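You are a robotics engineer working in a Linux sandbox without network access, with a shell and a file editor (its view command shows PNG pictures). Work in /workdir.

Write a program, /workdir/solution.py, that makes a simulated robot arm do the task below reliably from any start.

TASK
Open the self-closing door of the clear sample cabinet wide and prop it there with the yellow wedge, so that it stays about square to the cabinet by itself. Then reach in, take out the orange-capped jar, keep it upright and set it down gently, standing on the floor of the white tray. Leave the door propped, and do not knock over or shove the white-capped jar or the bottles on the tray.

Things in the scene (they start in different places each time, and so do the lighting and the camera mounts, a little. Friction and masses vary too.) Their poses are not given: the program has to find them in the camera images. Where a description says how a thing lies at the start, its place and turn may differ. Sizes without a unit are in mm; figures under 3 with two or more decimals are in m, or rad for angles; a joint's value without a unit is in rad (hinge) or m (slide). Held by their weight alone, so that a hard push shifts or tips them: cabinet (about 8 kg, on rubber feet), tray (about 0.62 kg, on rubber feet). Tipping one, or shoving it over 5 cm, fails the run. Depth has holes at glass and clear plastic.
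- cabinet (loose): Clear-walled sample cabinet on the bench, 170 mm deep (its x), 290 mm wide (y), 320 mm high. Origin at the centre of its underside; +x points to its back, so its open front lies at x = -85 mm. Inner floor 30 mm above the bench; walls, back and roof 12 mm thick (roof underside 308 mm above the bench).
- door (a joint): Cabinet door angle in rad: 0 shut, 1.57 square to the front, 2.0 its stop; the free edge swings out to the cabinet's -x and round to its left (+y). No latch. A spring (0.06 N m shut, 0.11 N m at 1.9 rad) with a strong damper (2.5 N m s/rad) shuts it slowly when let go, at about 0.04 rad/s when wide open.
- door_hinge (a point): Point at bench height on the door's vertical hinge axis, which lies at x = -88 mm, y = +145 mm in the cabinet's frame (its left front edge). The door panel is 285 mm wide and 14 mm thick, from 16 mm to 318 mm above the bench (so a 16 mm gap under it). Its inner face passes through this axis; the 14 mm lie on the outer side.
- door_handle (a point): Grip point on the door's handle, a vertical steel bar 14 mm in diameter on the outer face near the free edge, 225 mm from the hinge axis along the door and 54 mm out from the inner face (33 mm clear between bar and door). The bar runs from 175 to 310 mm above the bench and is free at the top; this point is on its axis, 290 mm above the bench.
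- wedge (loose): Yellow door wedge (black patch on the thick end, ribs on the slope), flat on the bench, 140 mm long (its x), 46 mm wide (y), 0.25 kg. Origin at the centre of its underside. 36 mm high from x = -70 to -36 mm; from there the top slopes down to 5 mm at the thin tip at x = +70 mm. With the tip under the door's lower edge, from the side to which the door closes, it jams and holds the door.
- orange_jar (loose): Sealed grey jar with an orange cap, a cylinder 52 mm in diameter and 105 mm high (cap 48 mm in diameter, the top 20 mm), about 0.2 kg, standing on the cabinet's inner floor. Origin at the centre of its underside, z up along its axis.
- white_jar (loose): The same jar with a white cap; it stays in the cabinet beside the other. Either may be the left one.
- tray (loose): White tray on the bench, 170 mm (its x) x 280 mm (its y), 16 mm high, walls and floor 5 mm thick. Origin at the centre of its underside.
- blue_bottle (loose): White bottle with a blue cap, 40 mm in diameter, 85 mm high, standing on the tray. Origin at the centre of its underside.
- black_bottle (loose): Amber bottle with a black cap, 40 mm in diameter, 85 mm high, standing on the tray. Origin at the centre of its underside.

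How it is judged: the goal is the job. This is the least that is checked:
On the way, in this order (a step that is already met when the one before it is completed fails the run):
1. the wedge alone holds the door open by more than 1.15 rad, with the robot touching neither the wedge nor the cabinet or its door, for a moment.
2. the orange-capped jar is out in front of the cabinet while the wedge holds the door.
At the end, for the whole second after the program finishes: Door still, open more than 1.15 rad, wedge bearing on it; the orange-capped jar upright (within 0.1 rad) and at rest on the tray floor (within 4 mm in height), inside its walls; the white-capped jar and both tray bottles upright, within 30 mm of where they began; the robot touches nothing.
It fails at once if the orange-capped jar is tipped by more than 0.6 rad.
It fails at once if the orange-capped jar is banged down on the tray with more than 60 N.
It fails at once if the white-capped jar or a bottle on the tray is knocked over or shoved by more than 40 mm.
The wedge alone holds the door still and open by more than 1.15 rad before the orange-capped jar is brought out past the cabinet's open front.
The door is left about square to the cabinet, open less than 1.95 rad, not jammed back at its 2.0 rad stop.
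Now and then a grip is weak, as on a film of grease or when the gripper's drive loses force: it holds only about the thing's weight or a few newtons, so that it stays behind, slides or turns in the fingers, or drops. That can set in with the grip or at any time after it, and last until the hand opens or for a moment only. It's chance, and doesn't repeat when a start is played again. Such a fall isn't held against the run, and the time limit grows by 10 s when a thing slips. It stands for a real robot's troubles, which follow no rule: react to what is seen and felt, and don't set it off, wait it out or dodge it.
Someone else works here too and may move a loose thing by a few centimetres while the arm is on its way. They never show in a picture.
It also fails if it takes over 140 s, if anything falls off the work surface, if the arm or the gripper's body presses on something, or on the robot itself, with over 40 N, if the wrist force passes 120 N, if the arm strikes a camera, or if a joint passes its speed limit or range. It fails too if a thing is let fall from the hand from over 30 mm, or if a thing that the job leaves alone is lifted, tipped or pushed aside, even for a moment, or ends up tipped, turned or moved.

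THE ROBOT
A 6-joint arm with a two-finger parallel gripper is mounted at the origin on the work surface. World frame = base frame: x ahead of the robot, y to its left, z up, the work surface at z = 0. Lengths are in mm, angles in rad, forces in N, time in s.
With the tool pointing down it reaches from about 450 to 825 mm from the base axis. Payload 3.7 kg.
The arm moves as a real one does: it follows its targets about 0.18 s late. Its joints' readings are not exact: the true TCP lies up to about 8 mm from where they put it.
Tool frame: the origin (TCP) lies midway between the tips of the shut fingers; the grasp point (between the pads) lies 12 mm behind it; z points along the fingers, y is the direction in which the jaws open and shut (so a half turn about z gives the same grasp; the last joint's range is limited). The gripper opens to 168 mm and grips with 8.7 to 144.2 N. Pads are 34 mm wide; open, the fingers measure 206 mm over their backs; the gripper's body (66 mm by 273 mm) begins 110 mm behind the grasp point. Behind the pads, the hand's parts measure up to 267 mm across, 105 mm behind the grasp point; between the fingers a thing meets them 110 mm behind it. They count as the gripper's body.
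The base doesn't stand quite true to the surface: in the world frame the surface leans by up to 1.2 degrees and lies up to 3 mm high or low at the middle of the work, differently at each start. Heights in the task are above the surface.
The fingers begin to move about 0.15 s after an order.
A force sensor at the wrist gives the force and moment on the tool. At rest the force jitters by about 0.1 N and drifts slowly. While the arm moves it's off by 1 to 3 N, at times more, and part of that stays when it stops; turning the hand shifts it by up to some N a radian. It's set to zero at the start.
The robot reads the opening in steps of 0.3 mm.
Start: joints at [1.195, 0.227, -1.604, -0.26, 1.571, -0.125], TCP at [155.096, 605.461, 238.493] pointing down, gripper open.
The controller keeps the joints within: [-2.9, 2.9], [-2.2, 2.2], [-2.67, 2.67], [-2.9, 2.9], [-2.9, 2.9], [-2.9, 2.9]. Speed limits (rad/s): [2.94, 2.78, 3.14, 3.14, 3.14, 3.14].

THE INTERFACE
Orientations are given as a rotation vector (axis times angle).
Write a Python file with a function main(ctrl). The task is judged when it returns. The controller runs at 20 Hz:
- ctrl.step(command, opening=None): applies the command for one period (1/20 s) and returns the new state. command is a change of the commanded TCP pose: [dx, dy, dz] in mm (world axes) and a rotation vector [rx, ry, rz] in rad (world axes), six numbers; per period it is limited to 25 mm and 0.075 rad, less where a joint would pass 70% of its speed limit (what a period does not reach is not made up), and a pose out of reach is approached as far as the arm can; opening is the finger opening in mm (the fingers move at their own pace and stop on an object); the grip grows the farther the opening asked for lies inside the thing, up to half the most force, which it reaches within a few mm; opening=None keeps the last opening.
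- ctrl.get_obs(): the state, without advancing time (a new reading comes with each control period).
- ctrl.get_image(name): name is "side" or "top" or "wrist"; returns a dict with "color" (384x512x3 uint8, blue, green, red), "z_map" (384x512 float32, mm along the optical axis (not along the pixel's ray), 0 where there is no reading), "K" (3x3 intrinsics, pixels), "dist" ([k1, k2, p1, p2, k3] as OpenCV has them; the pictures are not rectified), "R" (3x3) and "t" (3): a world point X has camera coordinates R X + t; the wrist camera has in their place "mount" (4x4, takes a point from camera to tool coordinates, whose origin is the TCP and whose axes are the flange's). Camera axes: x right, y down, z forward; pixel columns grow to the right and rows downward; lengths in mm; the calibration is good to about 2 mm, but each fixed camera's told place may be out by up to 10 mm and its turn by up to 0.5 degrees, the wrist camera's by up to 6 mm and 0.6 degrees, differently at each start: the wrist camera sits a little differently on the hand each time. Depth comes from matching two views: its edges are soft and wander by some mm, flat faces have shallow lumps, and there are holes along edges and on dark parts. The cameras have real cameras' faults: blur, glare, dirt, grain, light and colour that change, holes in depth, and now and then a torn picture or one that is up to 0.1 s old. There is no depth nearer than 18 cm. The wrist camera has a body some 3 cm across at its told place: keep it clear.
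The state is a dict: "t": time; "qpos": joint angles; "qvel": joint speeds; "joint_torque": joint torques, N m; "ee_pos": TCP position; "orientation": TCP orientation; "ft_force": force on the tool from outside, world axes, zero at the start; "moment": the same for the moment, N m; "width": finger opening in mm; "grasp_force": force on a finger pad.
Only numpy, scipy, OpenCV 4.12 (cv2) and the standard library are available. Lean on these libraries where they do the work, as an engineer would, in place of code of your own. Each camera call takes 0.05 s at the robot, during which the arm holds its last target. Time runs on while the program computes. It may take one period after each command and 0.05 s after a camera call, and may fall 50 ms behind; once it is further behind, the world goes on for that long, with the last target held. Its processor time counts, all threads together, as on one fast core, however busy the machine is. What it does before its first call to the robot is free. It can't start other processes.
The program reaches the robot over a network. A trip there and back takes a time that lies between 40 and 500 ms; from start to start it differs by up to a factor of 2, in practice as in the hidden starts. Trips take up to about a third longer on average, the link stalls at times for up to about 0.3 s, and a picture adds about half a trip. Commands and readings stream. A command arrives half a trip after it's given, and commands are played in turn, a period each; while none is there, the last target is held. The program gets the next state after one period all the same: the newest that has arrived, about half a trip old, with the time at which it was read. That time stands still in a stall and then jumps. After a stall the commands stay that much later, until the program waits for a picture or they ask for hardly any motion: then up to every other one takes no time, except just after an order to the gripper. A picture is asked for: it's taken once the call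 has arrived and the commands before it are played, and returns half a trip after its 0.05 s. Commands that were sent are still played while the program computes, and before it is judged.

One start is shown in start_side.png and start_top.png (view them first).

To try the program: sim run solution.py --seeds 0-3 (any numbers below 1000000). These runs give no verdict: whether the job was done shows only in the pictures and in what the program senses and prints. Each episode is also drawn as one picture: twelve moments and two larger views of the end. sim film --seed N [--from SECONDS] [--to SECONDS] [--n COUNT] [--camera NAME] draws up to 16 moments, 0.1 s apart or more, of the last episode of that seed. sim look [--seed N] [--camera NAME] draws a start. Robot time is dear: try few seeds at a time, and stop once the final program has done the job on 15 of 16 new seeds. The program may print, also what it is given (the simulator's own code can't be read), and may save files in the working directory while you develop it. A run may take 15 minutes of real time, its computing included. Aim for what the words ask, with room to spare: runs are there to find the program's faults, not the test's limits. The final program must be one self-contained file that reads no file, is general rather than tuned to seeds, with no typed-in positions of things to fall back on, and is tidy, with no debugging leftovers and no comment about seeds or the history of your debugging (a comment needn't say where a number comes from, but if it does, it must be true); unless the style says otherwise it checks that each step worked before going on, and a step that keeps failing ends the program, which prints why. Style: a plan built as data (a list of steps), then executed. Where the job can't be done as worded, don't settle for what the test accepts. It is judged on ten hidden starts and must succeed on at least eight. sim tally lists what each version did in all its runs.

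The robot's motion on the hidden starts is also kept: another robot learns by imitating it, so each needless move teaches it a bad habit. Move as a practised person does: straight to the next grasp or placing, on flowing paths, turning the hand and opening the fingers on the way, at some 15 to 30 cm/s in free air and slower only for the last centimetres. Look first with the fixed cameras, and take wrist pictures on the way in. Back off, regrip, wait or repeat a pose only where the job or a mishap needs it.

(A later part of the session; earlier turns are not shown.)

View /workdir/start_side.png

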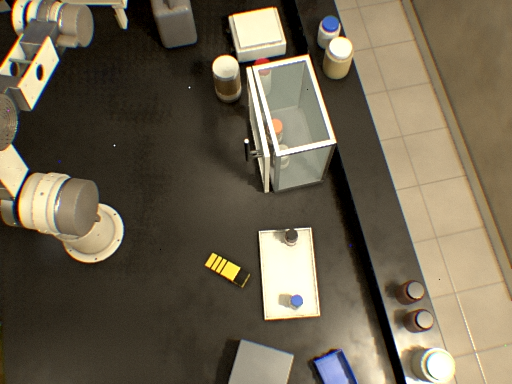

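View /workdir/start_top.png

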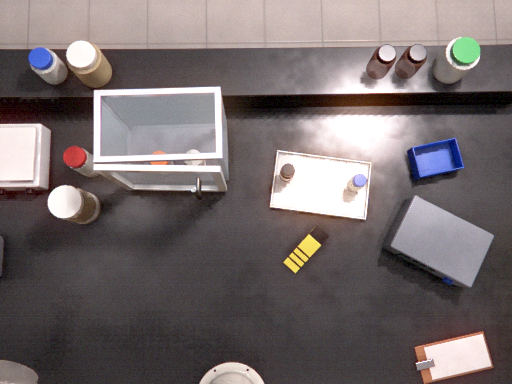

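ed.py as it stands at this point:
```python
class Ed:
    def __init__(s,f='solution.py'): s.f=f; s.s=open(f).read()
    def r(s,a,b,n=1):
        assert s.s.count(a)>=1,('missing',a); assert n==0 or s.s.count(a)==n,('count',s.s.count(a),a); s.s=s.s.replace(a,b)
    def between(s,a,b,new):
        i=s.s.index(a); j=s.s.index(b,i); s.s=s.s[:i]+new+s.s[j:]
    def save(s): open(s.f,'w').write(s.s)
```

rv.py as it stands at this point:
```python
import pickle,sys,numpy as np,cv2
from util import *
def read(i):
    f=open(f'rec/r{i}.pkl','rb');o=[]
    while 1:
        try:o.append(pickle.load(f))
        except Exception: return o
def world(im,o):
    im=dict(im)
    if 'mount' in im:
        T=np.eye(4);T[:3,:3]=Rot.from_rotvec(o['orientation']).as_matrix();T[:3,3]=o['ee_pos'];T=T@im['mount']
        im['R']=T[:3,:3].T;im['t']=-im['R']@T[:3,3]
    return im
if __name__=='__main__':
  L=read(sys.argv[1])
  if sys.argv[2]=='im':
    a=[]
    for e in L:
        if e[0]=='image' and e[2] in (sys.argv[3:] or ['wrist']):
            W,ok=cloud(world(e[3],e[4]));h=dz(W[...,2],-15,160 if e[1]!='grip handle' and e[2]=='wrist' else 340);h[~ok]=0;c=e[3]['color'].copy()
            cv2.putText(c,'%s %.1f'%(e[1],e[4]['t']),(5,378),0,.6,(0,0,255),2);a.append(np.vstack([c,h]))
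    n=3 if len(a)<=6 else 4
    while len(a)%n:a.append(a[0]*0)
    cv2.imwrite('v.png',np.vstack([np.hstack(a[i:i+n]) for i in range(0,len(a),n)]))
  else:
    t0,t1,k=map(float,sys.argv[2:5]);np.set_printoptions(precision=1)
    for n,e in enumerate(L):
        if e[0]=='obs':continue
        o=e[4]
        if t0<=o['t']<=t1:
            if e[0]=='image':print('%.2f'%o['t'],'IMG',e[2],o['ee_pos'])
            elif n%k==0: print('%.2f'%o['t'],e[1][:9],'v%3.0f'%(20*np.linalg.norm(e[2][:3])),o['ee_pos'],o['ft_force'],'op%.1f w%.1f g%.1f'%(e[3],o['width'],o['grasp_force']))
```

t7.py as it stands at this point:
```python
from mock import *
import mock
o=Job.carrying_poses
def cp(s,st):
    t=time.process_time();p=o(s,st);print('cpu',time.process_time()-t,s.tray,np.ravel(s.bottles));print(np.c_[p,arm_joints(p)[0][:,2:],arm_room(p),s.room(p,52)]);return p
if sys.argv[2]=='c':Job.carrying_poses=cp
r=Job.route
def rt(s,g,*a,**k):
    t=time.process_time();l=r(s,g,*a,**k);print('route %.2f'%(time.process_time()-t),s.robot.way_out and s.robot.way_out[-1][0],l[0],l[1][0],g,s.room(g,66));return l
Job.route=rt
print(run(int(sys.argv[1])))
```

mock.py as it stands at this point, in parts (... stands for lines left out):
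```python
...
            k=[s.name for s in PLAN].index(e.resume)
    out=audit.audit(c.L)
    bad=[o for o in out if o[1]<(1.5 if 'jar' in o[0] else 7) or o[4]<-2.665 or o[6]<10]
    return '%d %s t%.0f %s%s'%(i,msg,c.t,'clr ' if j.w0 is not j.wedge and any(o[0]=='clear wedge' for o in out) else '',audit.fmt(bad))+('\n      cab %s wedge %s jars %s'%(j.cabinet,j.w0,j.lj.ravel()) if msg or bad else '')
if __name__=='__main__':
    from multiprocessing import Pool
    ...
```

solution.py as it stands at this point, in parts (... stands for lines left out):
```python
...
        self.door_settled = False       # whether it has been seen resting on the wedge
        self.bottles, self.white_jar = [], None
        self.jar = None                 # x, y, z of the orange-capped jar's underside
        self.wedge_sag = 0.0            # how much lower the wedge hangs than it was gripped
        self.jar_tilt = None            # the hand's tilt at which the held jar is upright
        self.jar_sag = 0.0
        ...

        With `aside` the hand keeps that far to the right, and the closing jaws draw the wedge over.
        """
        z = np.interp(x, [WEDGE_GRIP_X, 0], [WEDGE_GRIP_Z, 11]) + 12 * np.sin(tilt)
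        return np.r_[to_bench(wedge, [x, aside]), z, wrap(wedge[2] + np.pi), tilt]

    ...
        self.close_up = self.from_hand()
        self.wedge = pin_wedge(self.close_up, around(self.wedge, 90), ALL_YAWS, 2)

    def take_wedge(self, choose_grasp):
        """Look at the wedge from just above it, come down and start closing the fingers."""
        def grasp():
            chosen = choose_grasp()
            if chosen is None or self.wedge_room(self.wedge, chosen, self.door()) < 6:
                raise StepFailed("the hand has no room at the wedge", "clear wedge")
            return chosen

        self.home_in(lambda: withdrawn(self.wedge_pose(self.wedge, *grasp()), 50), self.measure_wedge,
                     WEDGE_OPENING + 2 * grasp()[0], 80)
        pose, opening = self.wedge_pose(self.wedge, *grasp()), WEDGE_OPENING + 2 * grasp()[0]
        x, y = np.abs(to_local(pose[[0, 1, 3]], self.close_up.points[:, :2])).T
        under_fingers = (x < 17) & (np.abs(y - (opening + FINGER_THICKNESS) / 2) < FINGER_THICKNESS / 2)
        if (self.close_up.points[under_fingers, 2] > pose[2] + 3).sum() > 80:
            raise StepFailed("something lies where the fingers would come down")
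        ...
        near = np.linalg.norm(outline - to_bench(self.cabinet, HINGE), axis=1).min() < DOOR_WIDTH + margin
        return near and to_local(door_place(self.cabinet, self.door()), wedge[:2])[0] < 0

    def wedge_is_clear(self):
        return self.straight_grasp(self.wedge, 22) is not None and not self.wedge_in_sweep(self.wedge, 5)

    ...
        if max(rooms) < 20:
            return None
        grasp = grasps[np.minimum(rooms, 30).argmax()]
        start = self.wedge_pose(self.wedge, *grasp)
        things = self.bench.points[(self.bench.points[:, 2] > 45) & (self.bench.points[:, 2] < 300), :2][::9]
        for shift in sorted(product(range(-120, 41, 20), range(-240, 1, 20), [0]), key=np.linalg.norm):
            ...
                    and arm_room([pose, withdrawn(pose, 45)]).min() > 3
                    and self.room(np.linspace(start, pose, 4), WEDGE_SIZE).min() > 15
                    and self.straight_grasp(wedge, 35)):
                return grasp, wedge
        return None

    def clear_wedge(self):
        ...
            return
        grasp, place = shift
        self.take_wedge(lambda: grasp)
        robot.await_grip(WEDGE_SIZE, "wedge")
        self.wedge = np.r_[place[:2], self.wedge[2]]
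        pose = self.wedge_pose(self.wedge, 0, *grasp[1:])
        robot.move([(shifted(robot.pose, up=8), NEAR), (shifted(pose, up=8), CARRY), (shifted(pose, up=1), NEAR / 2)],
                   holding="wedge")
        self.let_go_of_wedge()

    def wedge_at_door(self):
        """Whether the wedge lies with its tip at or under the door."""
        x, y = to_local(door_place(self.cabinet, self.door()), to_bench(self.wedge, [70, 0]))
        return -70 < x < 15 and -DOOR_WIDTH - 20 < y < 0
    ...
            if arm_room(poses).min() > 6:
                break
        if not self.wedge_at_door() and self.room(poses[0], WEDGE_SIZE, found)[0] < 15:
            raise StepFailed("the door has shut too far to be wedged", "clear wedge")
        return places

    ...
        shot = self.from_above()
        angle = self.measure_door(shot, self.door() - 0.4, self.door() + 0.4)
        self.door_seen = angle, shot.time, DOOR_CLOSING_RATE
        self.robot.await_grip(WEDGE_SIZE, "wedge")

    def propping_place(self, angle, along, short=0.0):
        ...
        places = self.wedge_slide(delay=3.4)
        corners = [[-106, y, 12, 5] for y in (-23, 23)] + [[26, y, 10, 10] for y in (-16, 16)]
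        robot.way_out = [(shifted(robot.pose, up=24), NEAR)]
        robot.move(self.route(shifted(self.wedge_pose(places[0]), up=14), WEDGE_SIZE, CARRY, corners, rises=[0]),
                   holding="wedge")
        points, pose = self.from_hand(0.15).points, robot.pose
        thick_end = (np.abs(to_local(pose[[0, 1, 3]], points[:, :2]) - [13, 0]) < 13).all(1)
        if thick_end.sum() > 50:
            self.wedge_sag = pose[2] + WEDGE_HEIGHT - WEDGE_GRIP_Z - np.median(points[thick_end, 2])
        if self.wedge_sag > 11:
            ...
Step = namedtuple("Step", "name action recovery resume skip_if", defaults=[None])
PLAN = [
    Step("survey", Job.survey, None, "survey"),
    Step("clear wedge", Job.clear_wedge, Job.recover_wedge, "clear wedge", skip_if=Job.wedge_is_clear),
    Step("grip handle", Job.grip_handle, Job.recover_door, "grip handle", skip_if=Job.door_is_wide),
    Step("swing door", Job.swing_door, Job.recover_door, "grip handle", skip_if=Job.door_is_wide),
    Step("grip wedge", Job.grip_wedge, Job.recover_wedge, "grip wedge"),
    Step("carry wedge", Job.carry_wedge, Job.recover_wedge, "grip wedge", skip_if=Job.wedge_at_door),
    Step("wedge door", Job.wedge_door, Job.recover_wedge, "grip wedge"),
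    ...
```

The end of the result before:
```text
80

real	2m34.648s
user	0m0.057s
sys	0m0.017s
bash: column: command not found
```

```bash
cd /workdir && awk '/^seed/{s=$2} / L /{$1="";print s,$0}' sv.txt | tr -d : | sort -k2 -n > lay.txt; python3 -c "
import numpy as np;np.set_printoptions(precision=2,suppress=True,linewidth=200,threshold=99999);a=np.loadtxt('lay.txt');print(a)"
```

```text
[[ 342.    607.68  154.27   -0.09  566.   -339.     -0.05  467.   -104.      3.15  -25.     44.     -9.43  -93.03  -46.42   83.74    0.07]
 [ 359.    616.12  140.93    0.09  537.   -243.     -0.2   337.   -293.      2.76  -17.    -60.     18.43   84.03   43.82  -79.48    0.08]
 [ 323.    619.79  123.68    0.08  577.   -238.      0.2   320.   -363.      2.08  -37.    -40.     40.96   91.71   40.62 -100.53    0.05]
 [ 300.    620.59  142.5    -0.05  553.   -262.      0.15  355.   -317.      1.82  -29.     36.    -20.16  -78.68   -5.71   99.07    0.08]
 [ 354.    630.35   98.73    0.12  558.   -278.     -0.1   404.   -153.      1.88  -17.     36.    -27.26  -76.59  -21.02   96.51    0.04]
 [ 314.    641.57  165.54    0.02  566.   -302.     -0.15  400.   -153.      3.09  -25.     36.     -5.78  -81.34  -36.4    93.81    0.03]
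 [ 349.    645.46  185.89   -0.06  537.   -262.     -0.1   502.    -45.      3.38  -29.    -56.     -1.99   88.7    28.32  -90.11    0.  ]
 [ 320.    649.2    76.08    0.05  569.   -286.     -0.1   390.   -157.      2.14  -29.     28.    -16.38  -76.66  -44.56   89.68    0.09]
 [ 316.    650.3    57.09    0.02  558.   -283.     -0.05  365.   -296.      2.31  -29.    -56.      2.73  -72.8   -15.2    91.66    0.04]
 [ 372.    652.55  198.57   -0.12  556.   -286.      0.1   400.   -258.      2.21  -21.    -68.    -43.55  -79.84   42.8    89.05    0.04]
 [ 329.    656.4    89.66   -0.08  550.   -315.      0.    393.   -202.      2.66  -17.    -48.     34.4   -81.32    6.82  100.53    0.08]
 [ 343.    656.51  178.33    0.06  545.   -227.     -0.1   404.    -69.      2.11  -13.     28.    -13.91  -76.82   -5.02   89.03    0.03]
 [ 319.    657.98   49.95   -0.05  590.   -323.     -0.05  351.   -317.      1.88  -17.    -60.     27.08  -85.51  -17.04   90.52    0.  ]
 [ 350.    658.95  101.23   -0.09  574.   -307.      0.2   516.   -108.      3.22  -13.     28.     -1.47   87.68   12.08  -94.38    0.02]
 [ 327.    659.56  116.14   -0.09  590.   -310.      0.15  418.   -139.      2.86  -21.     36.      2.     83.08  -25.17  -80.68    0.  ]
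 [ 315.    659.59  112.05    0.07  566.   -331.      0.2   509.    -93.      3.09   -9.     40.     47.31  -76.72   12.46  102.5     0.09]
 [ 353.    660.73  177.93   -0.04  588.   -339.     -0.05  337.   -272.      1.95  -33.     32.     37.99  -96.64  -27.38  100.94    0.04]
 [ 357.    661.1    99.      0.14  609.   -326.     -0.15  555.   -115.      2.92  -21.     36.     -3.61  -91.16  -10.19  102.83    0.08]
 [ 332.    661.62  195.18    0.01  585.   -270.      0.    516.    -65.      3.06  -49.     32.     14.3   -76.41   31.52   95.95    0.04]
 [ 321.    666.07   51.59    0.06  609.   -286.     -0.05  411.   -191.      1.98  -25.    -60.    -23.41  -76.02  -20.23   89.15    0.07]
 [ 347.    667.4    69.98   -0.07  612.   -254.      0.05  394.   -223.      2.86   -9.     36.      9.99   74.95   20.56  -89.31    0.04]
 [ 339.    667.62  199.97   -0.08  593.   -251.      0.    537.     12.      3.02  -65.    -64.     34.27   83.94   44.59  -79.05    0.07]
 [ 305.    669.19   67.55    0.02  609.   -347.     -0.05  383.   -219.      2.83  -65.    -68.    -10.61  -92.06   33.16   91.45    0.06]
 [ 312.    669.82  161.19   -0.12  569.   -299.      0.1   397.   -128.      2.47  -13.    -52.     17.17   82.73   -6.32  -91.58    0.  ]
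 [ 322.    671.9   148.9    -0.05  609.   -243.     -0.1   446.   -128.      2.76  -29.     36.     40.14  -98.24  -50.97  105.84    0.03]
 [ 346.    672.67   31.     -0.09  625.   -318.     -0.1   411.   -185.      2.92  -29.     16.    -29.52   89.73  -14.68 -101.7     0.03]
 [ 333.    673.49   -4.78    0.08  598.   -347.      0.    457.    -76.      3.41  -21.    -60.    -10.36  -77.63  -49.02  100.23    0.07]
 [ 338.    673.63  207.5     0.03  590.   -224.      0.05  432.   -121.      2.24  -29.     40.      2.44  -71.06   -5.1   106.88    0.09]
 [ 377.    673.89  160.     -0.07  590.   -267.      0.    523.    -27.      2.86  -65.     40.     27.7  -100.33  -41.39  106.54    0.05]
 [ 358.    674.46  146.69    0.05  601.   -315.     -0.1   390.   -276.      2.73   -9.    -52.     10.89  -82.89  -28.54   96.39    0.04]
 [ 367.    674.71   23.99    0.1   617.   -315.     -0.1   439.   -104.      3.02   -5.     36.     29.03  -84.65   39.08   99.86    0.02]
 [ 304.    675.45  170.71    0.05  598.   -230.     -0.15  397.   -299.      2.18  -29.     20.     -1.63   79.11  -46.2   -80.44    0.  ]
 [ 374.    677.07   15.55    0.13  593.   -328.      0.    376.   -212.      2.54  -29.    -60.    -23.07  -78.91   36.67   79.64    0.05]
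 [ 363.    677.49  201.95   -0.09  569.   -291.      0.1   467.    -76.      3.38  -21.    -60.     22.68  -76.46  -11.03   93.      0.03]
 [ 307.    677.69  124.54    0.1   614.   -286.      0.1   460.    -16.      3.02  -21.    -56.    -39.34  -79.08   -9.8   109.81    0.  ]
 [ 334.    678.29   80.49    0.01  569.   -323.      0.05  366.   -244.      2.21  -33.    -44.      8.07  -69.04   -6.84   83.58    0.09]
 [ 370.    680.86  133.15    0.04  569.   -222.      0.    404.   -108.      2.66  -25.    -56.    -29.26  -81.1   -51.17   93.54    0.  ]
 [ 311.    681.54  134.92    0.05  633.   -238.      0.    421.   -269.      2.18  -33.     32.    -43.04  -75.99  -39.89   78.28    0.  ]
 [ 361.    682.35  -16.11   -0.07  593.   -342.      0.    383.   -237.      2.28  -29.    -52.     26.67  -74.89  -46.12   95.26    0.05]
 [ 336.    684.58   33.11   -0.02  614.   -307.      0.15  438.   -255.      3.38  -21.     28.    -14.8    79.89   28.52  -98.05    0.08]
 [ 331.    684.75  149.23   -0.05  601.   -294.     -0.1   460.    -37.      2.28  -49.    -36.     -9.18   95.29  -47.46  -84.24    0.03]
 [ 326.    687.83  121.62    0.05  569.   -251.     -0.15  418.   -174.      2.7   -17.    -56.      0.72  -88.39    2.72   98.21    0.07]
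 [ 375.    687.94  108.88    0.14  628.   -270.     -0.1   432.   -209.      3.02  -21.    -56.     24.57   81.86  -43.25 -100.4     0.05]
 [ 364.    688.23  108.1    -0.08  580.   -302.      0.1   408.   -167.      2.5   -21.     32.    -37.75  -77.28  -27.02   81.74    0.  ]
 [ 317.    688.43   73.87   -0.01  569.   -246.      0.05  383.   -227.      2.66  -29.     28.      1.1   -73.53   -1.83   99.58    0.09]
 [ 378.    689.03   74.87    0.03  633.   -323.      0.1   474.   -104.      2.28   -9.     28.    -36.22  -80.25   25.28   94.6     0.07]
 [ 335.    689.1   103.32   -0.03  574.   -259.     -0.15  397.   -174.      2.08  -17.     32.     22.52   84.32    7.8   -96.88    0.  ]
 [ 341.    689.4    98.6     0.11  609.   -240.      0.1   443.    -79.      2.76  -41.     40.      4.01  -95.2    40.38   95.46    0.06]
 [ 330.    689.57  129.37   -0.05  604.   -339.      0.1   477.   -114.      2.83  -65.    -56.    -15.7   -90.9   -10.01   99.33    0.06]
 [ 337.    689.88   95.64    0.11  625.   -355.     -0.1   516.   -181.      3.54  -33.    -56.     -4.24   79.8    13.73  -81.      0.  ]
 [ 373.    690.21  143.3    -0.1   617.   -219.      0.15  432.    -69.      2.7   -21.     32.     17.34  -76.81   35.54   73.98    0.08]
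 [ 365.    690.34   67.33    0.06  633.   -270.      0.    443.   -279.      2.76  -25.    -44.      0.54  -78.38  -37.89   95.85    0.09]
 [ 355.    691.16  -21.75   -0.01  601.   -355.      0.    467.    -59.      2.66  -17.    -56.     26.88  -72.29   -4.29   98.63    0.  ]
 [ 376.    692.15  138.86   -0.07  638.   -318.     -0.15  414.   -303.      2.99  -25.     28.    -24.75   83.5    12.74  -93.12    0.  ]
 [ 348.    692.47  160.26   -0.11  625.   -347.      0.15  523.   -136.      3.22  -21.    -56.     20.08  -83.97  -24.84  103.06    0.08]
 [ 360.    692.85   90.69    0.1   614.   -238.      0.    460.   -114.      2.47  -25.     44.    -15.44  -84.32   40.95   76.74    0.02]
 [ 352.    692.89  116.      0.11  598.   -366.      0.05  383.   -268.      2.8   -13.    -56.    -18.86   92.2   -20.45  -95.96    0.01]
 [ 328.    695.44   15.67    0.06  601.   -318.      0.1   460.   -146.      3.38  -13.     40.     21.37  -81.41   13.11   93.53    0.02]
 [ 369.    695.59   69.83   -0.06  582.   -254.     -0.05  351.   -268.      2.14  -65.    -60.      4.75   78.89    0.7   -88.38    0.05]
 [ 318.    695.8    99.97   -0.06  633.   -320.      0.15  450.   -297.      2.34  -17.     40.    -42.07  -84.63   43.56   98.94    0.06]
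 [ 308.    695.9    94.44    0.    625.   -227.      0.    345.   -279.      1.72  -25.     28.     -4.51   95.36  -25.63  -92.42    0.03]
 [ 325.    695.97   76.21    0.05  638.   -259.     -0.15  429.   -177.      2.8   -29.    -52.     16.22  -97.49    4.45  100.12    0.03]
 [ 371.    698.02  109.07   -0.11  633.   -203.     -0.05  499.   -353.      2.28  -65.    -60.     18.58   99.88  -40.98  -97.95    0.07]
 [ 340.    698.41  150.43    0.05  609.   -294.     -0.05  376.   -279.      2.66  -13.    -52.     22.96  -71.52  -17.2    84.12    0.01]
 [ 344.    698.49   27.78   -0.    593.   -299.     -0.1   383.   -202.      2.7   -17.    -52.    -22.26  -96.36  -15.34  109.8     0.  ]
 [ 356.    699.05  119.46    0.09  601.   -350.      0.05  512.   -125.      2.63  -25.    -48.     26.4   -93.15  -20.33  106.55    0.07]
 [ 301.    699.28   63.03    0.04  636.   -291.      0.05  460.   -167.      2.92  -53.    -60.    -39.74  -67.94   -7.76   87.95    0.07]
 [ 310.    700.69  117.29    0.06  617.   -238.      0.    460.    -79.      3.35  -41.     32.    -34.57   95.02    6.74 -102.17    0.09]
 [ 351.    702.38  121.5     0.02  625.   -347.     -0.1   442.   -328.      3.25  -65.    -52.     -7.97  -79.49   22.81   91.82    0.07]
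 [ 368.    702.94   43.9     0.01  633.   -326.     -0.05  467.   -293.      2.02  -17.     28.      9.9   -94.66   -1.72   99.74    0.  ]
 [ 313.    703.62  113.59   -0.02  649.   -238.      0.2   436.   -132.      2.76  -65.    -56.     31.78   93.32   37.64  -93.79    0.08]
 [ 379.    705.24  140.7    -0.02  625.   -259.      0.15  495.    -27.      3.84  -21.     32.    -16.24  -74.93   41.17   97.09    0.02]
 [ 303.    705.48  109.61   -0.06  633.   -307.     -0.25  439.   -206.      2.21  -65.    -44.     -3.8    83.46   18.    -90.59    0.06]
 [ 345.    705.8   132.19   -0.07  633.   -227.      0.2   460.   -171.      2.66  -21.     36.      5.93   88.16    2.86  -95.88    0.06]
 [ 366.    709.72  122.65    0.    617.   -339.      0.15  505.    -93.      3.06  -29.    -52.    -10.48  -86.95  -43.2    97.98    0.07]
 [ 302.    709.89  145.22    0.03  638.   -270.      0.    390.   -227.      2.44  -41.     36.     12.41  -91.87   13.99   94.36    0.06]
 [ 324.    710.31  149.37   -0.04  657.   -235.     -0.05  379.   -269.      2.73  -25.     36.    -31.14   86.2    42.25 -102.54    0.05]
 [ 306.    711.04   75.29    0.04  641.   -275.      0.    485.   -213.      2.89  -29.     28.     33.54  -86.54   -8.     94.26    0.  ]
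 [ 362.    713.26  123.12    0.02  644.   -283.     -0.05  495.   -135.      3.09  -53.    -60.     13.93  -72.15  -19.42   95.65    0.09]
 [ 309.    713.4   152.      0.09  620.   -323.     -0.15  450.   -195.      2.8   -29.    -52.     40.5    72.53  -27.21 -102.3     0.04]]
```

```bash
cd /workdir && python3 - <<'E'
from ed import Ed
e=Ed('mock.py')
e.r("        s.cabinet=np.array([U(652,715)","""        if s.case>=1000:
            a=LAY[(s.case-1000)%100];s.cabinet=a[1:4].copy();s.tray=a[4:7].copy();s.wedge=a[7:10].copy();s.bottles=list(to_bench(s.tray,a[12:16].reshape(2,2)));s.door_seen=(a[16],0,.02)
            return s.jars(1 if (s.case-1000)//100%2==0 else -1)
        s.cabinet=np.array([U(652,715)""")
e.r("        a=[[U(-42,-17),U(30,38)],[U(-42,-17),U(-57,-50)]];a=a[::g.choice([1,-1])]","        s.jars(g.choice([1,-1]))\n    def jars(s,side):\n        U=s.g.uniform\n        a=[[U(-42,-17),U(30,38)],[U(-42,-17),U(-57,-50)]];a=a[::side]")
e.r("class Ctrl:","LAY=np.vstack([[207,577,178,-.03,505,-290,.15,357,-255,2.24,0,0,-45,95,-20,-92,.03],np.loadtxt('lay.txt')])\nclass Ctrl:")
e.r("j=J(c);","j=J(c);j.case=i;")
e.r("for r in Pool(4).map(run,range(int(sys.argv[1]),int(sys.argv[2]))):","for r in Pool(4).map(run,[i for a,b in zip(sys.argv[1::2],sys.argv[2::2]) for i in range(int(a),int(b))]):")
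e.save()
E
python3 - <<'E'
import os;os.chdir('/workdir')
import sys;sys.path.insert(0,'.')
from rv import *
e=[e for e in read(27) if e[0]=='step'][-1];print(e[5])
E
nproc; time OMP_NUM_THREADS=1 python3 mock.py 1000 1030 1100 1130
```

```text
(array([578.508, 181.478,  -0.031]), np.float64(1.6213028000000005), None, [array([ 515.683, -354.532]), array([ 454.121, -169.741])], array([-0.002,  0.017,  0.   ]), np.float64(7.563955530375717))
4
The wedge lies too close to the shut door to be shifted; opening the door first.
The wedge lies too close to the shut door to be shifted; opening the door first.
The wedge lies too close to the shut door to be shifted; opening the door first.
The wedge lies too close to the shut door to be shifted; opening the door first.
The wedge lies too close to the shut door to be shifted; opening the door first.
The wedge lies too close to the shut door to be shifted; opening the door first.
The wedge lies too close to the shut door to be shifted; opening the door first.
The wedge lies too close to the shut door to be shifted; opening the door first.
The wedge lies too close to the shut door to be shifted; opening the door first.
The wedge lies too close to the shut door to be shifted; opening the door first.
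The wedge lies too close to the shut door to be shifted; opening the door first.
The wedge lies too close to the shut door to be shifted; opening the door first.
The wedge lies too close to the shut door to be shifted; opening the door first.
The wedge lies too close to the shut door to be shifted; opening the door first.
1000 FAIL carry wedge: no clear way for the hand was found; END t14 
      cab [577.   178.    -0.03] wedge [ 357.   -255.      2.24] jars [-28.97  34.83 -30.23 -55.58]
1001 FAIL carry wedge: no clear way for the hand was found; END t21 clr 
      cab [607.68 154.27  -0.09] wedge [ 467.   -104.      3.15] jars [-26.69  30.13 -37.31 -50.99]
1002  t35 carry jar r-2@29.7 F0 q3 -2.72 q4 -2.59 s12
      cab [616.12 140.93   0.09] wedge [ 337.   -293.      2.76] jars [-32.48  32.86 -23.31 -54.27]
1003  t36 carry jar r5@29.3 F0 q3 -2.68 q4 -2.59 s15
      cab [619.79 123.68   0.08] wedge [ 320.   -363.      2.08] jars [-37.31  32.05 -29.63 -52.37]
1004 FAIL carry wedge: no clear way for the hand was found; END t14 
      cab [620.59 142.5   -0.05] wedge [ 355.   -317.      1.82] jars [-41.98  31.04 -38.54 -54.34]
1005  t33 carry jar r7@27.4 F0 q3 -2.71 q4 -2.56 s17
      cab [630.35  98.73   0.12] wedge [ 404.   -153.      1.88] jars [-39.94  37.44 -34.82 -52.53]
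1006  t32 carry jar r4@25.4 F0 q3 -2.68 q4 -2.56 s18
      cab [641.57 165.54   0.02] wedge [ 400.   -153.      3.09] jars [-33.58  34.81 -34.55 -55.34]
1007 FAIL grip wedge: the hand has no room at the wedge;  t43 clr carry jar r8@36.3 F0 q3 -2.70 q4 -2.59 s12
      cab [645.46 185.89  -0.06] wedge [502.   -45.     3.38] jars [-40.22  36.53 -25.93 -55.62]
1008  t32 carry jar r5@25.5 F0 q3 -2.69 q4 -2.57 s15
      cab [649.2   76.08   0.05] wedge [ 390.   -157.      2.14] jars [-37.82  36.5  -36.56 -50.11]
1010  t36 carry jar r4@30.4 F0 q3 -2.71 q4 -2.60 s11
      cab [652.55 198.57  -0.12] wedge [ 400.   -258.      2.21] jars [-39.63  34.29 -19.06 -50.13]
1012  t31 carry jar r5@23.9 F0 q3 -2.67 q4 -2.56 s17
      cab [656.51 178.33   0.06] wedge [404.   -69.     2.11] jars [-34.34  36.25 -36.04 -50.98]
1014 FAIL grip wedge: the hand has no room at the wedge;  t44 clr 
      cab [658.95 101.23  -0.09] wedge [ 516.   -108.      3.22] jars [-31.11  34.69 -19.55 -50.05]
1015  t31 carry jar r6@24.3 F0 q3 -2.68 q4 -2.60 s10
      cab [659.56 116.14  -0.09] wedge [ 418.   -139.      2.86] jars [-33.    34.86 -25.97 -56.35]
1016 FAIL grip wedge: the hand has no room at the wedge;  t44 clr 
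      cab [659.59 112.05   0.07] wedge [509.   -93.     3.09] jars [-36.3   33.54 -33.16 -52.94]
1017  t34 carry jar r3@26.0 F0 q3 -2.67 q4 -2.60 s10
      cab [660.73 177.93  -0.04] wedge [ 337.   -272.      1.95] jars [-19.04  36.57 -17.69 -52.8 ]
1018 FAIL grip wedge: the hand has no room at the wedge; FAIL clear wedge: the hand cannot get at the wedge; END t8 
      cab [661.1   99.     0.14] wedge [ 555.   -115.      2.92] jars [-27.15  33.64 -20.21 -51.3 ]
1019  t40 clr carry jar r7@32.8 F0 q3 -2.67 q4 -2.60 s10
      cab [661.62 195.18   0.01] wedge [516.   -65.     3.06] jars [-36.58  33.17 -30.33 -51.2 ]
1022 FAIL grip wedge: the hand has no room at the wedge; FAIL clear wedge: the hand cannot get at the wedge; END t8 
      cab [667.62 199.97  -0.08] wedge [537.    12.     3.02] jars [-41.99  37.35 -27.25 -52.48]
1024  t32 carry jar r4@26.3 F0 q3 -2.66 q4 -2.60 s10
      cab [669.82 161.19  -0.12] wedge [ 397.   -128.      2.47] jars [-33.94  32.07 -32.74 -50.8 ]
1027 FAIL grip wedge: the hand has no room at the wedge;  t43 clr 
      cab [673.49  -4.78   0.08] wedge [457.   -76.     3.41] jars [-41.3   34.5  -27.87 -56.92]
1028  t32 carry jar r4@24.8 F0 q3 -2.67 q4 -2.58 s13
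      cab [673.63 207.5    0.03] wedge [ 432.   -121.      2.24] jars [-21.6   33.09 -25.12 -55.73]
1029 FAIL grip wedge: the hand has no room at the wedge; FAIL clear wedge: the hand cannot get at the wedge; END t8 
      cab [673.89 160.    -0.07] wedge [523.   -27.     2.86] jars [-21.08  36.58 -40.77 -55.71]
1100 FAIL carry wedge: no clear way for the hand was found; END t14 
      cab [577.   178.    -0.03] wedge [ 357.   -255.      2.24] jars [-23.78 -56.96 -37.16  31.79]
1101 FAIL carry wedge: no clear way for the hand was found; END t21 clr 
      cab [607.68 154.27  -0.09] wedge [ 467.   -104.      3.15] jars [-21.63 -50.73 -19.8   30.57]
1102  t35 carry jar r7@28.2 F0 q3 -2.74 q4 -2.59 s13
      cab [616.12 140.93   0.09] wedge [ 337.   -293.      2.76] jars [-21.51 -54.87 -28.41  30.42]
1103  t35 carry jar r8@29.6 F0 q3 -2.67 q4 -2.60 s10
      cab [619.79 123.68   0.08] wedge [ 320.   -363.      2.08] jars [-27.45 -55.77 -36.29  35.95]
1104 FAIL carry wedge: no clear way for the hand was found; END t14 
      cab [620.59 142.5   -0.05] wedge [ 355.   -317.      1.82] jars [-25.62 -51.8  -40.19  30.1 ]
1105  t32 carry jar r12@26.0 F0 q3 -2.68 q4 -2.51 s27
      cab [630.35  98.73   0.12] wedge [ 404.   -153.      1.88] jars [-30.06 -54.12 -25.68  34.23]
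1106  t32 carry jar r10@26.6 F0 q3 -2.67 q4 -2.55 s18
      cab [641.57 165.54   0.02] wedge [ 400.   -153.      3.09] jars [-37.48 -54.24 -22.41  37.23]
1107 FAIL grip wedge: the hand has no room at the wedge;  t43 clr 
      cab [645.46 185.89  -0.06] wedge [502.   -45.     3.38] jars [-37.78 -52.63 -23.68  34.06]
1110  t36 carry jar r4@30.3 F0 q3 -2.69 q4 -2.61 s8
      cab [652.55 198.57  -0.12] wedge [ 400.   -258.      2.21] jars [-29.   -56.96 -29.81  34.47]
1114 FAIL grip wedge: the hand has no room at the wedge;  t43 clr carry jar r8@38.0 F0 q3 -2.67 q4 -2.59 s12
      cab [658.95 101.23  -0.09] wedge [ 516.   -108.      3.22] jars [-29.47 -51.53 -37.94  36.36]
1116 FAIL grip wedge: the hand has no room at the wedge;  t44 clr 
      cab [659.59 112.05   0.07] wedge [509.   -93.     3.09] jars [-28.61 -50.44 -18.6   34.73]
1118 FAIL grip wedge: the hand has no room at the wedge; FAIL clear wedge: the hand cannot get at the wedge; END t8 
      cab [661.1   99.     0.14] wedge [ 555.   -115.      2.92] jars [-41.77 -56.93 -32.54  36.88]
1119  t40 clr 
1122 FAIL grip wedge: the hand has no room at the wedge; FAIL clear wedge: the hand cannot get at the wedge; END t8 
      cab [667.62 199.97  -0.08] wedge [537.    12.     3.02] jars [-23.75 -56.45 -17.07  33.72]
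1127 FAIL grip wedge: the hand has no room at the wedge;  t41 clr 
      cab [673.49  -4.78   0.08] wedge [457.   -76.     3.41] jars [-40.1  -53.1  -21.34  34.53]
1129 FAIL grip wedge: the hand has no room at the wedge; FAIL clear wedge: the hand cannot get at the wedge; END t8 
      cab [673.89 160.    -0.07] wedge [523.   -27.     2.86] jars [-29.06 -51.04 -29.88  35.88]

real	0m27.838s
user	1m41.985s
sys	0m2.051s
```

```bash
cd /workdir && OMP_NUM_THREADS=1 python3 mock.py 1030 1081 | grep -v "^The" | grep -A1 -E "FAIL|clr"; python3 - <<'E'
import numpy as np,cv2
from solution import *
from mock import LAY
np.set_printoptions(precision=2,suppress=True,linewidth=200)
im=np.full((900,1000,3),255,np.uint8)
P=lambda p:np.c_[450-2*p[:,1]-100,-2*p[:,0]+50].astype(np.int32)
cv2.polylines(im,[P(np.array([[-85,-145],[85,-145],[85,145],[-85,145]]))],True,(0,0,0),2)
cv2.polylines(im,[P(np.array([HINGE+285*np.array([-np.sin(a),-np.cos(a)]) for a in np.linspace(0,1.9,30)]))],False,(0,0,0),1)
cv2.circle(im,tuple(P((HINGE+HANDLE)[None])[0].tolist()),14,(0,0,0),-1)
for i,a in enumerate(LAY):
    cab,w=a[1:4],a[7:10];l=np.r_[to_local(cab,w[:2]),w[2]-cab[2]]
    if np.linalg.norm(l[:2]-HINGE)<385:
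        print(1000+i,int(a[0]),l,np.linalg.norm(l[:2]-HINGE).round(),'r',np.linalg.norm(w[:2]).round())
        c=tuple(np.random.randint(0,200,3).tolist())
        cv2.polylines(im,[P(to_bench(l,[[-70,-23],[-70,23],[60,23],[70,0],[60,-23]]))],True,c,1);cv2.putText(im,str(i),tuple(P(l[None,:2])[0].tolist()),0,.5,c,2)
cv2.imwrite('v.png',im)
E
```

View /workdir/v.png

```text
1031  t37 clr 
1032  t33 confirm r4@32.3 F0 q4 -2.56 s17
--
1035  t36 clr 
1036  t32 confirm r5@31.2 F0
--
1046 FAIL grip wedge: the hand has no room at the wedge;  t42 clr grip handle r7@18.2 F0
      cab [689.03  74.87   0.03] wedge [ 474.   -104.      2.28] jars [-39.8   36.51 -25.63 -53.72]
1053  t36 clr 
1058  t36 clr 
1063  t33 carry jar r3@26.6 F0 q4 -2.60 s9
--
1072  t36 clr 
1077  t32 grip jar r1@23.1 F0
1014 350 [-123.57 -221.23    3.31] 368.0 r 527.0
1016 315 [-164.56 -194.02    3.02] 348.0 r 517.0
1018 357 [-134.92 -197.1     2.78] 345.0 r 567.0
1022 339 [-115.18 -197.81    3.1 ] 344.0 r 537.0
1027 333 [-221.49  -53.69    3.33] 239.0 r 463.0
1029 377 [-137.44 -197.1     2.93] 346.0 r 524.0
1031 367 [-247.31 -103.82    2.92] 295.0 r 451.0
1035 307 [-230.63 -118.11    2.92] 299.0 r 460.0
1041 331 [-215.16 -197.23    2.33] 365.0 r 461.0
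1046 378 [-220.3  -172.34    2.25] 344.0 r 485.0
1048 341 [-264.41 -149.48    2.65] 343.0 r 450.0
1053 355 [-223.78  -39.49    2.67] 229.0 r 471.0
1056 360 [-252.12 -180.42    2.37] 364.0 r 474.0
1058 328 [-244.71 -147.26    3.32] 332.0 r 483.0
1068 310 [-252.03 -181.5     3.29] 365.0 r 467.0
1072 379 [-206.84 -171.87    3.86] 338.0 r 496.0
1075 366 [-204.72 -215.65    3.06] 379.0 r 513.0
```

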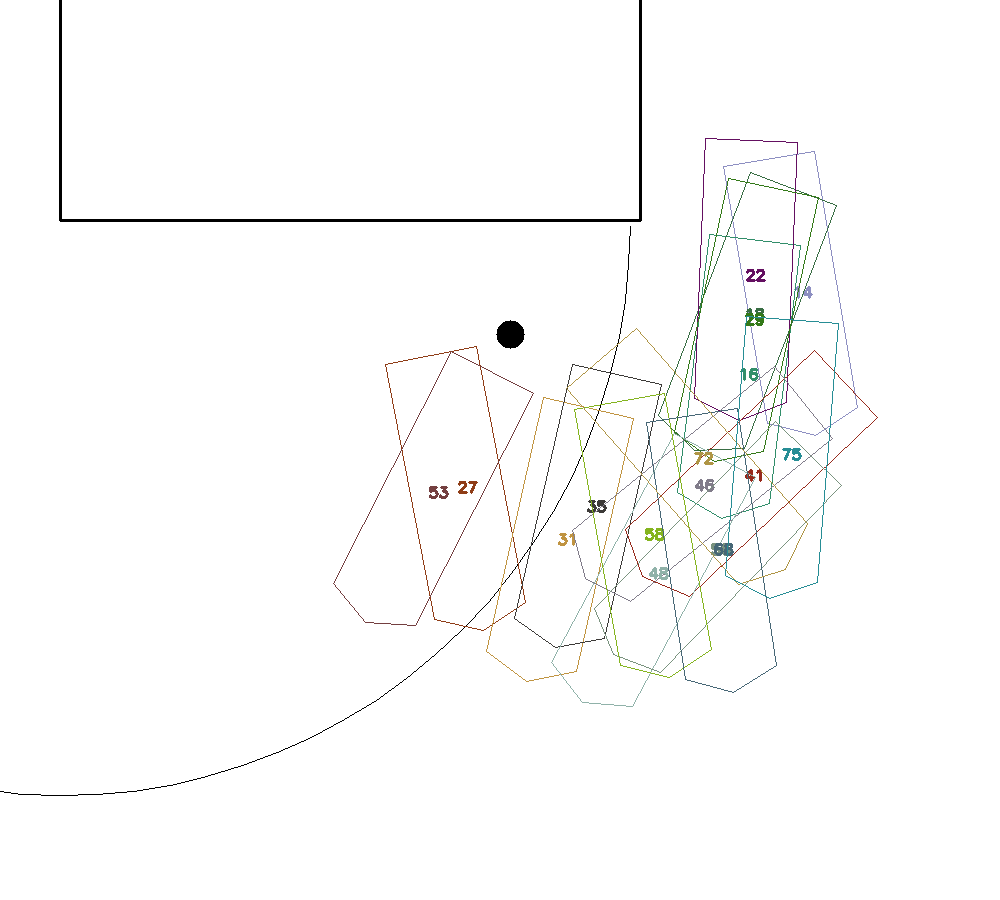

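```bash
cd /workdir && python3 - <<'E'
from ed import Ed
e=Ed('solution.py')
e.r("z = np.interp(x, [WEDGE_GRIP_X, 0], [WEDGE_GRIP_Z, 11]) + 12 * np.sin(tilt)","z = np.interp(x, [WEDGE_GRIP_X, 0, 36], [WEDGE_GRIP_Z, 11, 6]) + 15 * np.sin(tilt)")
e.r('''            if chosen is None or self.wedge_room(self.wedge, chosen, self.door()) < 6:
                raise StepFailed("the hand has no room at the wedge", "clear wedge")
''','''            if chosen is None:
                raise StepFailed("the wedge lies too close to the cabinet", "draw wedge out")
            if self.wedge_room(self.wedge, chosen, self.door()) < 6:
                raise StepFailed("the hand has no room at the wedge", "clear door's way")
''')
e.between("    def wedge_is_clear(self):","        start = self.wedge_pose(self.wedge, *grasp)",'''    def door_way_is_clear(self):
        return not self.wedge_in_sweep(self.wedge, 5)

    def wedge_is_handy(self):
        return self.straight_grasp(self.wedge, 20) is not None

    def shifting_grasp(self):
        """The plainest grasp that keeps clear of cabinet and handle; it may be tilted or near the thin end."""
        grasps = sorted(product((0, 20), (-36, -18, 0, 18, 36), np.arange(0, 0.61, 0.15)),
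                        key=lambda grasp: np.dot(grasp, [2, 1, 100]))
        rooms = [self.wedge_room(self.wedge, grasp, self.door()) for grasp in grasps]
        return grasps[np.minimum(rooms, 26).argmax()]

    def handy_place(self, grasp):
        """The nearest bit of empty bench, out of the door's way, where the wedge can be taken from above."""
''')
e.between("                return grasp, wedge\n","        robot.await_grip(WEDGE_SIZE, \"wedge\")\n        self.wedge = np.r_",'''                return wedge
        raise StepFailed("there is no free place to shift the wedge to")

    def shift_wedge(self):
        robot = self.robot
        grasp = self.take_wedge(self.shifting_grasp)
        place = self.handy_place(grasp)
''')
e.r('''        self.wedge = np.r_[place[:2], self.wedge[2]]
        pose = self.wedge_pose(self.wedge, 0, *grasp[1:])
''','''        pose = self.wedge_pose(place, 0, *grasp[1:])
''')
e.r('''                   holding="wedge")
        self.let_go_of_wedge()

    def wedge_at_door''','''                   holding="wedge")
        self.let_go_of_wedge()
        self.wedge = place

    def wedge_at_door''')
e.between("    def take_wedge(self, choose_grasp):","        x, y = np.abs(to_local(pose[[0, 1, 3]], self.close_up",'''    def take_wedge(self, choose_grasp):
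        """Look at the wedge from just above it, come down and start closing the fingers; returns the grasp."""
        def viewpoint():
            self.wedge_grasp = choose_grasp()
            if self.wedge_grasp is None:
                raise StepFailed("the wedge lies too close to the cabinet", "draw wedge out")
            if self.wedge_room(self.wedge, self.wedge_grasp, self.door()) < 6:
                raise StepFailed("the hand has no room at the wedge", "clear door's way")
            return withdrawn(self.wedge_pose(self.wedge, *self.wedge_grasp), 50)

        self.home_in(viewpoint, self.measure_wedge, WEDGE_OPENING, 80)
        pose, opening = self.wedge_pose(self.wedge, *self.wedge_grasp), WEDGE_OPENING + 2 * self.wedge_grasp[0]
''')
e.r("; returns the grasp.",".")
e.r('''        grasp = self.take_wedge(self.shifting_grasp)
        place = self.handy_place(grasp)
''','''        self.take_wedge(self.shifting_grasp)
        grasp = self.wedge_grasp
        place = self.handy_place(grasp)
''')
e.r("        self.wedge_sag = 0.0            #","        self.wedge_grasp = None         # the arguments of wedge_pose that were last chosen\n        self.wedge_sag = 0.0            #")
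e.r('"the door has shut too far to be wedged", "clear wedge"','"the door has shut too far to be wedged", "grip handle"')
e.r("corners, rises=[0])","corners, (0, 70, 130))")
e.r('''    Step("clear wedge", Job.clear_wedge, Job.recover_wedge, "clear wedge", skip_if=Job.wedge_is_clear),
''','''    Step("clear door's way", Job.shift_wedge, Job.recover_wedge, "clear door's way", skip_if=Job.door_way_is_clear),
''')
e.r('''    Step("grip wedge",''','''    Step("draw wedge out", Job.shift_wedge, Job.recover_wedge, "draw wedge out", skip_if=Job.wedge_is_handy),
    Step("grip wedge",''')
e.save()
e=Ed('mock.py');e.r("o[0]=='clear wedge'","o[0] in(\"clear door's way\",'draw wedge out')");e.save()
E
OMP_NUM_THREADS=1 python3 mock.py 1000 1081 | cut -c1-200; python3 t7.py 1002 c
```

```text
1000 FAIL grip jar: the hand has no room at the jar; END t26 carry wedge r11@19.9 F0 q3 -2.68
      cab [577.   178.    -0.03] wedge [ 357.   -255.      2.24] jars [-28.97  34.83 -30.23 -55.58]
1001 FAIL carry wedge: no clear way for the hand was found; END t17 clr 
      cab [607.68 154.27  -0.09] wedge [ 467.   -104.      3.15] jars [-26.69  30.13 -37.31 -50.99]
1002  t35 carry jar r-2@29.7 F0 q3 -2.72 q4 -2.59 s12
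      cab [616.12 140.93   0.09] wedge [ 337.   -293.      2.76] jars [-32.48  32.86 -23.31 -54.27]
1003  t36 carry jar r5@29.3 F0 q3 -2.68 q4 -2.59 s15
      cab [619.79 123.68   0.08] wedge [ 320.   -363.      2.08] jars [-37.31  32.05 -29.63 -52.37]
1004  t35 carry jar r5@28.0 F0 q3 -2.74 q4 -2.59 s12
      cab [620.59 142.5   -0.05] wedge [ 355.   -317.      1.82] jars [-41.98  31.04 -38.54 -54.34]
1005  t32 carry jar r7@26.2 F0 q3 -2.71 q4 -2.56 s17
      cab [630.35  98.73   0.12] wedge [ 404.   -153.      1.88] jars [-39.94  37.44 -34.82 -52.53]
1006  t32 carry jar r4@25.4 F0 q3 -2.68 q4 -2.56 s18
      cab [641.57 165.54   0.02] wedge [ 400.   -153.      3.09] jars [-33.58  34.81 -34.55 -55.34]
1007  t35 clr carry jar r8@28.4 F0 q3 -2.70 q4 -2.59 s12
      cab [645.46 185.89  -0.06] wedge [502.   -45.     3.38] jars [-40.22  36.53 -25.93 -55.62]
1008  t32 carry jar r5@25.5 F0 q3 -2.69 q4 -2.57 s15
      cab [649.2   76.08   0.05] wedge [ 390.   -157.      2.14] jars [-37.82  36.5  -36.56 -50.11]
1010  t33 carry jar r4@27.7 F0 q3 -2.71 q4 -2.60 s11
      cab [652.55 198.57  -0.12] wedge [ 400.   -258.      2.21] jars [-39.63  34.29 -19.06 -50.13]
1012  t31 carry jar r5@23.9 F0 q3 -2.67 q4 -2.56 s17
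      cab [656.51 178.33   0.06] wedge [404.   -69.     2.11] jars [-34.34  36.25 -36.04 -50.98]
1014  t36 clr 
1015  t31 carry jar r6@24.3 F0 q3 -2.68 q4 -2.60 s10
      cab [659.56 116.14  -0.09] wedge [ 418.   -139.      2.86] jars [-33.    34.86 -25.97 -56.35]
1016  t36 clr 
1017  t34 carry jar r3@26.0 F0 q3 -2.67 q4 -2.60 s10
      cab [660.73 177.93  -0.04] wedge [ 337.   -272.      1.95] jars [-19.04  36.57 -17.69 -52.8 ]
1018  t37 clr wedge door r4@20.7 F0 q3 -2.62
      cab [661.1   99.     0.14] wedge [ 555.   -115.      2.92] jars [-27.15  33.64 -20.21 -51.3 ]
1019  t38 clr carry jar r7@30.6 F0 q3 -2.67 q4 -2.60 s10
      cab [661.62 195.18   0.01] wedge [516.   -65.     3.06] jars [-36.58  33.17 -30.33 -51.2 ]
1022  t37 clr 
1024  t32 carry jar r4@26.3 F0 q3 -2.66 q4 -2.60 s10
      cab [669.82 161.19  -0.12] wedge [ 397.   -128.      2.47] jars [-33.94  32.07 -32.74 -50.8 ]
1027 FAIL clear door's way: the hand has no room at the wedge; FAIL clear door's way: the hand has no room at the wedge; FAIL clear door's way: the hand has no room at the wedge; END t0 
      cab [673.49  -4.78   0.08] wedge [457.   -76.     3.41] jars [-41.3   34.5  -27.87 -56.92]
1028  t32 carry jar r4@24.8 F0 q3 -2.67 q4 -2.58 s13
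      cab [673.63 207.5    0.03] wedge [ 432.   -121.      2.24] jars [-21.6   33.09 -25.12 -55.73]
1029 FAIL draw wedge out: there is no free place to shift the wedge to; END t13 
      cab [673.89 160.    -0.07] wedge [523.   -27.     2.86] jars [-21.08  36.58 -40.77 -55.71]
1031  t37 clr 
1032  t33 confirm r4@32.3 F0 q4 -2.56 s17
      cab [675.45 170.71   0.05] wedge [ 397.   -299.      2.18] jars [-20.06  31.88 -17.09 -52.01]
1034  t32 grip jar r-1@22.0 F0 | lift jar r0@24.6 F0 | carry jar r0@24.6 F0 q3 -2.67 q4 -2.59 s11
      cab [677.49 201.95  -0.09] wedge [467.   -76.     3.38] jars [-17.49  31.29 -40.06 -50.55]
1035  t36 clr 
1036  t32 confirm r5@31.2 F0
      cab [678.29  80.49   0.01] wedge [ 366.   -244.      2.21] jars [-34.65  36.41 -29.58 -56.71]
1037  t31 carry jar r6@24.1 F0 q3 -2.68 q4 -2.55 s19
      cab [680.86 133.15   0.04] wedge [ 404.   -108.      2.66] jars [-33.94  32.47 -26.77 -53.82]
1038  t32 confirm r6@31.3 F0
      cab [681.54 134.92   0.05] wedge [ 421.   -269.      2.18] jars [-33.83  30.79 -32.16 -54.32]
1046  t35 clr 
1053  t36 clr 
1058  t36 clr 
1063  t33 carry jar r3@26.6 F0 q4 -2.60 s9
      cab [698.02 109.07  -0.11] wedge [ 499.   -353.      2.28] jars [-17.95  36.43 -34.54 -50.33]
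1072  t37 clr 
1077  t32 grip jar r1@23.1 F0
      cab [710.31 149.37  -0.04] wedge [ 379.   -269.      2.73] jars [-18.92  30.44 -36.21 -52.04]
route 0.10 [] (array([313.88, 327.51, 301.5 ,   1.47,  -0.  ]), 280.0) [472.76  50.02 365.     1.62   0.  ] [472.76  50.02 365.     1.62   0.  ] [46.93]
route 0.08 [302.62 259.19 350.    -0.2   -0.  ] (array([336.52, -23.61, 209.5 ,  -0.29,   0.  ]), 280.0) [ 370.41 -306.41   69.     -0.38    0.  ] [ 370.41 -306.41   69.     -0.38    0.  ] [142.69]
route 0.39 [ 370.41 -306.41   43.     -0.38    0.  ] (array([401.4 , -92.4 ,  38.  ,  -0.88,   0.  ]), 100.0) [382.39 121.61  33.    -1.38   0.  ] [382.39 121.61  33.    -1.38   0.  ] [16.36]
route 0.25 [350.02 223.96  60.    -1.66   0.  ] (array([373.62,  82.67, 289.78,  -0.65,   0.2 ]), 280.0) [497.22 141.39 119.55   0.37   0.4 ] [497.22 141.39 119.55   0.37   0.4 ] [14.03]
cpu 0.07895628899999974 [ 537.  -243.    -0.2] [ 571.76 -164.31  564.16 -329.6 ]
[[ 562.86  163.    112.78    0.32    0.73   -2.44   -2.5     1.75   13.52    5.16]
 [ 540.35  154.1   112.78    0.4     0.73   -2.52   -2.56    1.84    3.9     5.53]
 [ 517.67  145.48  112.78    0.53    0.74   -2.61   -2.59    1.99   -0.65    5.28]
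 [ 495.1   136.97  113.02    0.67    0.74   -2.7    -2.51    2.12   -6.32    7.79]
 [ 490.48  111.15  111.18    0.79    0.61   -2.72   -1.87    2.08   -8.26   -4.31]
 [ 487.11   85.64  110.25    0.81    0.57   -2.71   -1.67    2.08   -7.17    8.1 ]
 [ 483.75   60.14  109.32    0.81    0.57   -2.71   -1.58    2.1    -8.     27.51]
 [ 480.38   34.63  108.39    0.81    0.57   -2.71   -1.48    2.11   -7.65   24.42]
 [ 477.01    9.13  107.46    0.81    0.57   -2.7    -1.39    2.12   -6.12   24.96]
 [ 473.64  -16.38  106.54    0.81    0.57   -2.68   -1.29    2.13   -3.46   38.44]
 [ 470.27  -41.88  105.61    0.81    0.58   -2.66   -1.2     2.15   -0.3    59.59]
 [ 467.14  -67.13  104.92    0.81    0.65   -2.65   -1.12    2.22    1.85   78.8 ]
 [ 464.33  -92.06  104.67    0.8     0.76   -2.63   -1.03    2.32    4.58   67.17]
 [ 461.2  -117.81  103.74    0.74    0.78   -2.63   -1.04    2.35    4.65   60.2 ]
 [ 458.06 -143.58  102.81    0.67    0.78   -2.63   -1.1     2.35    3.87   61.79]
 [ 454.89 -169.36  101.88    0.6     0.78   -2.64   -1.17    2.35    3.64   72.84]
 [ 451.71 -195.15  100.95    0.53    0.78   -2.63   -1.24    2.35    3.99   90.34]
 [ 448.5  -220.96  100.02    0.46    0.78   -2.63   -1.32    2.35    4.99   94.95]]
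cpu 0.023560778000000226 [ 537.  -243.    -0.2] [ 571.76 -164.31  564.16 -329.6 ]
[[ 463.2  -223.94  100.02    0.46    0.78   -2.59   -1.36    2.35   10.49   82.57]
 [ 478.05 -227.23  100.02    0.39    0.78   -2.59   -1.59    2.34   10.63   70.75]
 [ 496.14 -231.2    97.36    0.31    0.78   -2.56   -1.83    2.32   14.79   56.48]
 [ 514.27 -235.51   94.69    0.19    0.78   -2.51   -2.1     2.26   21.88   42.92]
 [ 532.29 -239.49   92.02    0.11    0.78   -2.45   -2.23    2.2    31.5    27.4 ]]
1002  t35 carry jar r-2@29.7 F0 q3 -2.72 q4 -2.59 s12
      cab [616.12 140.93   0.09] wedge [ 337.   -293.      2.76] jars [-32.48  32.86 -23.31 -54.27]
```

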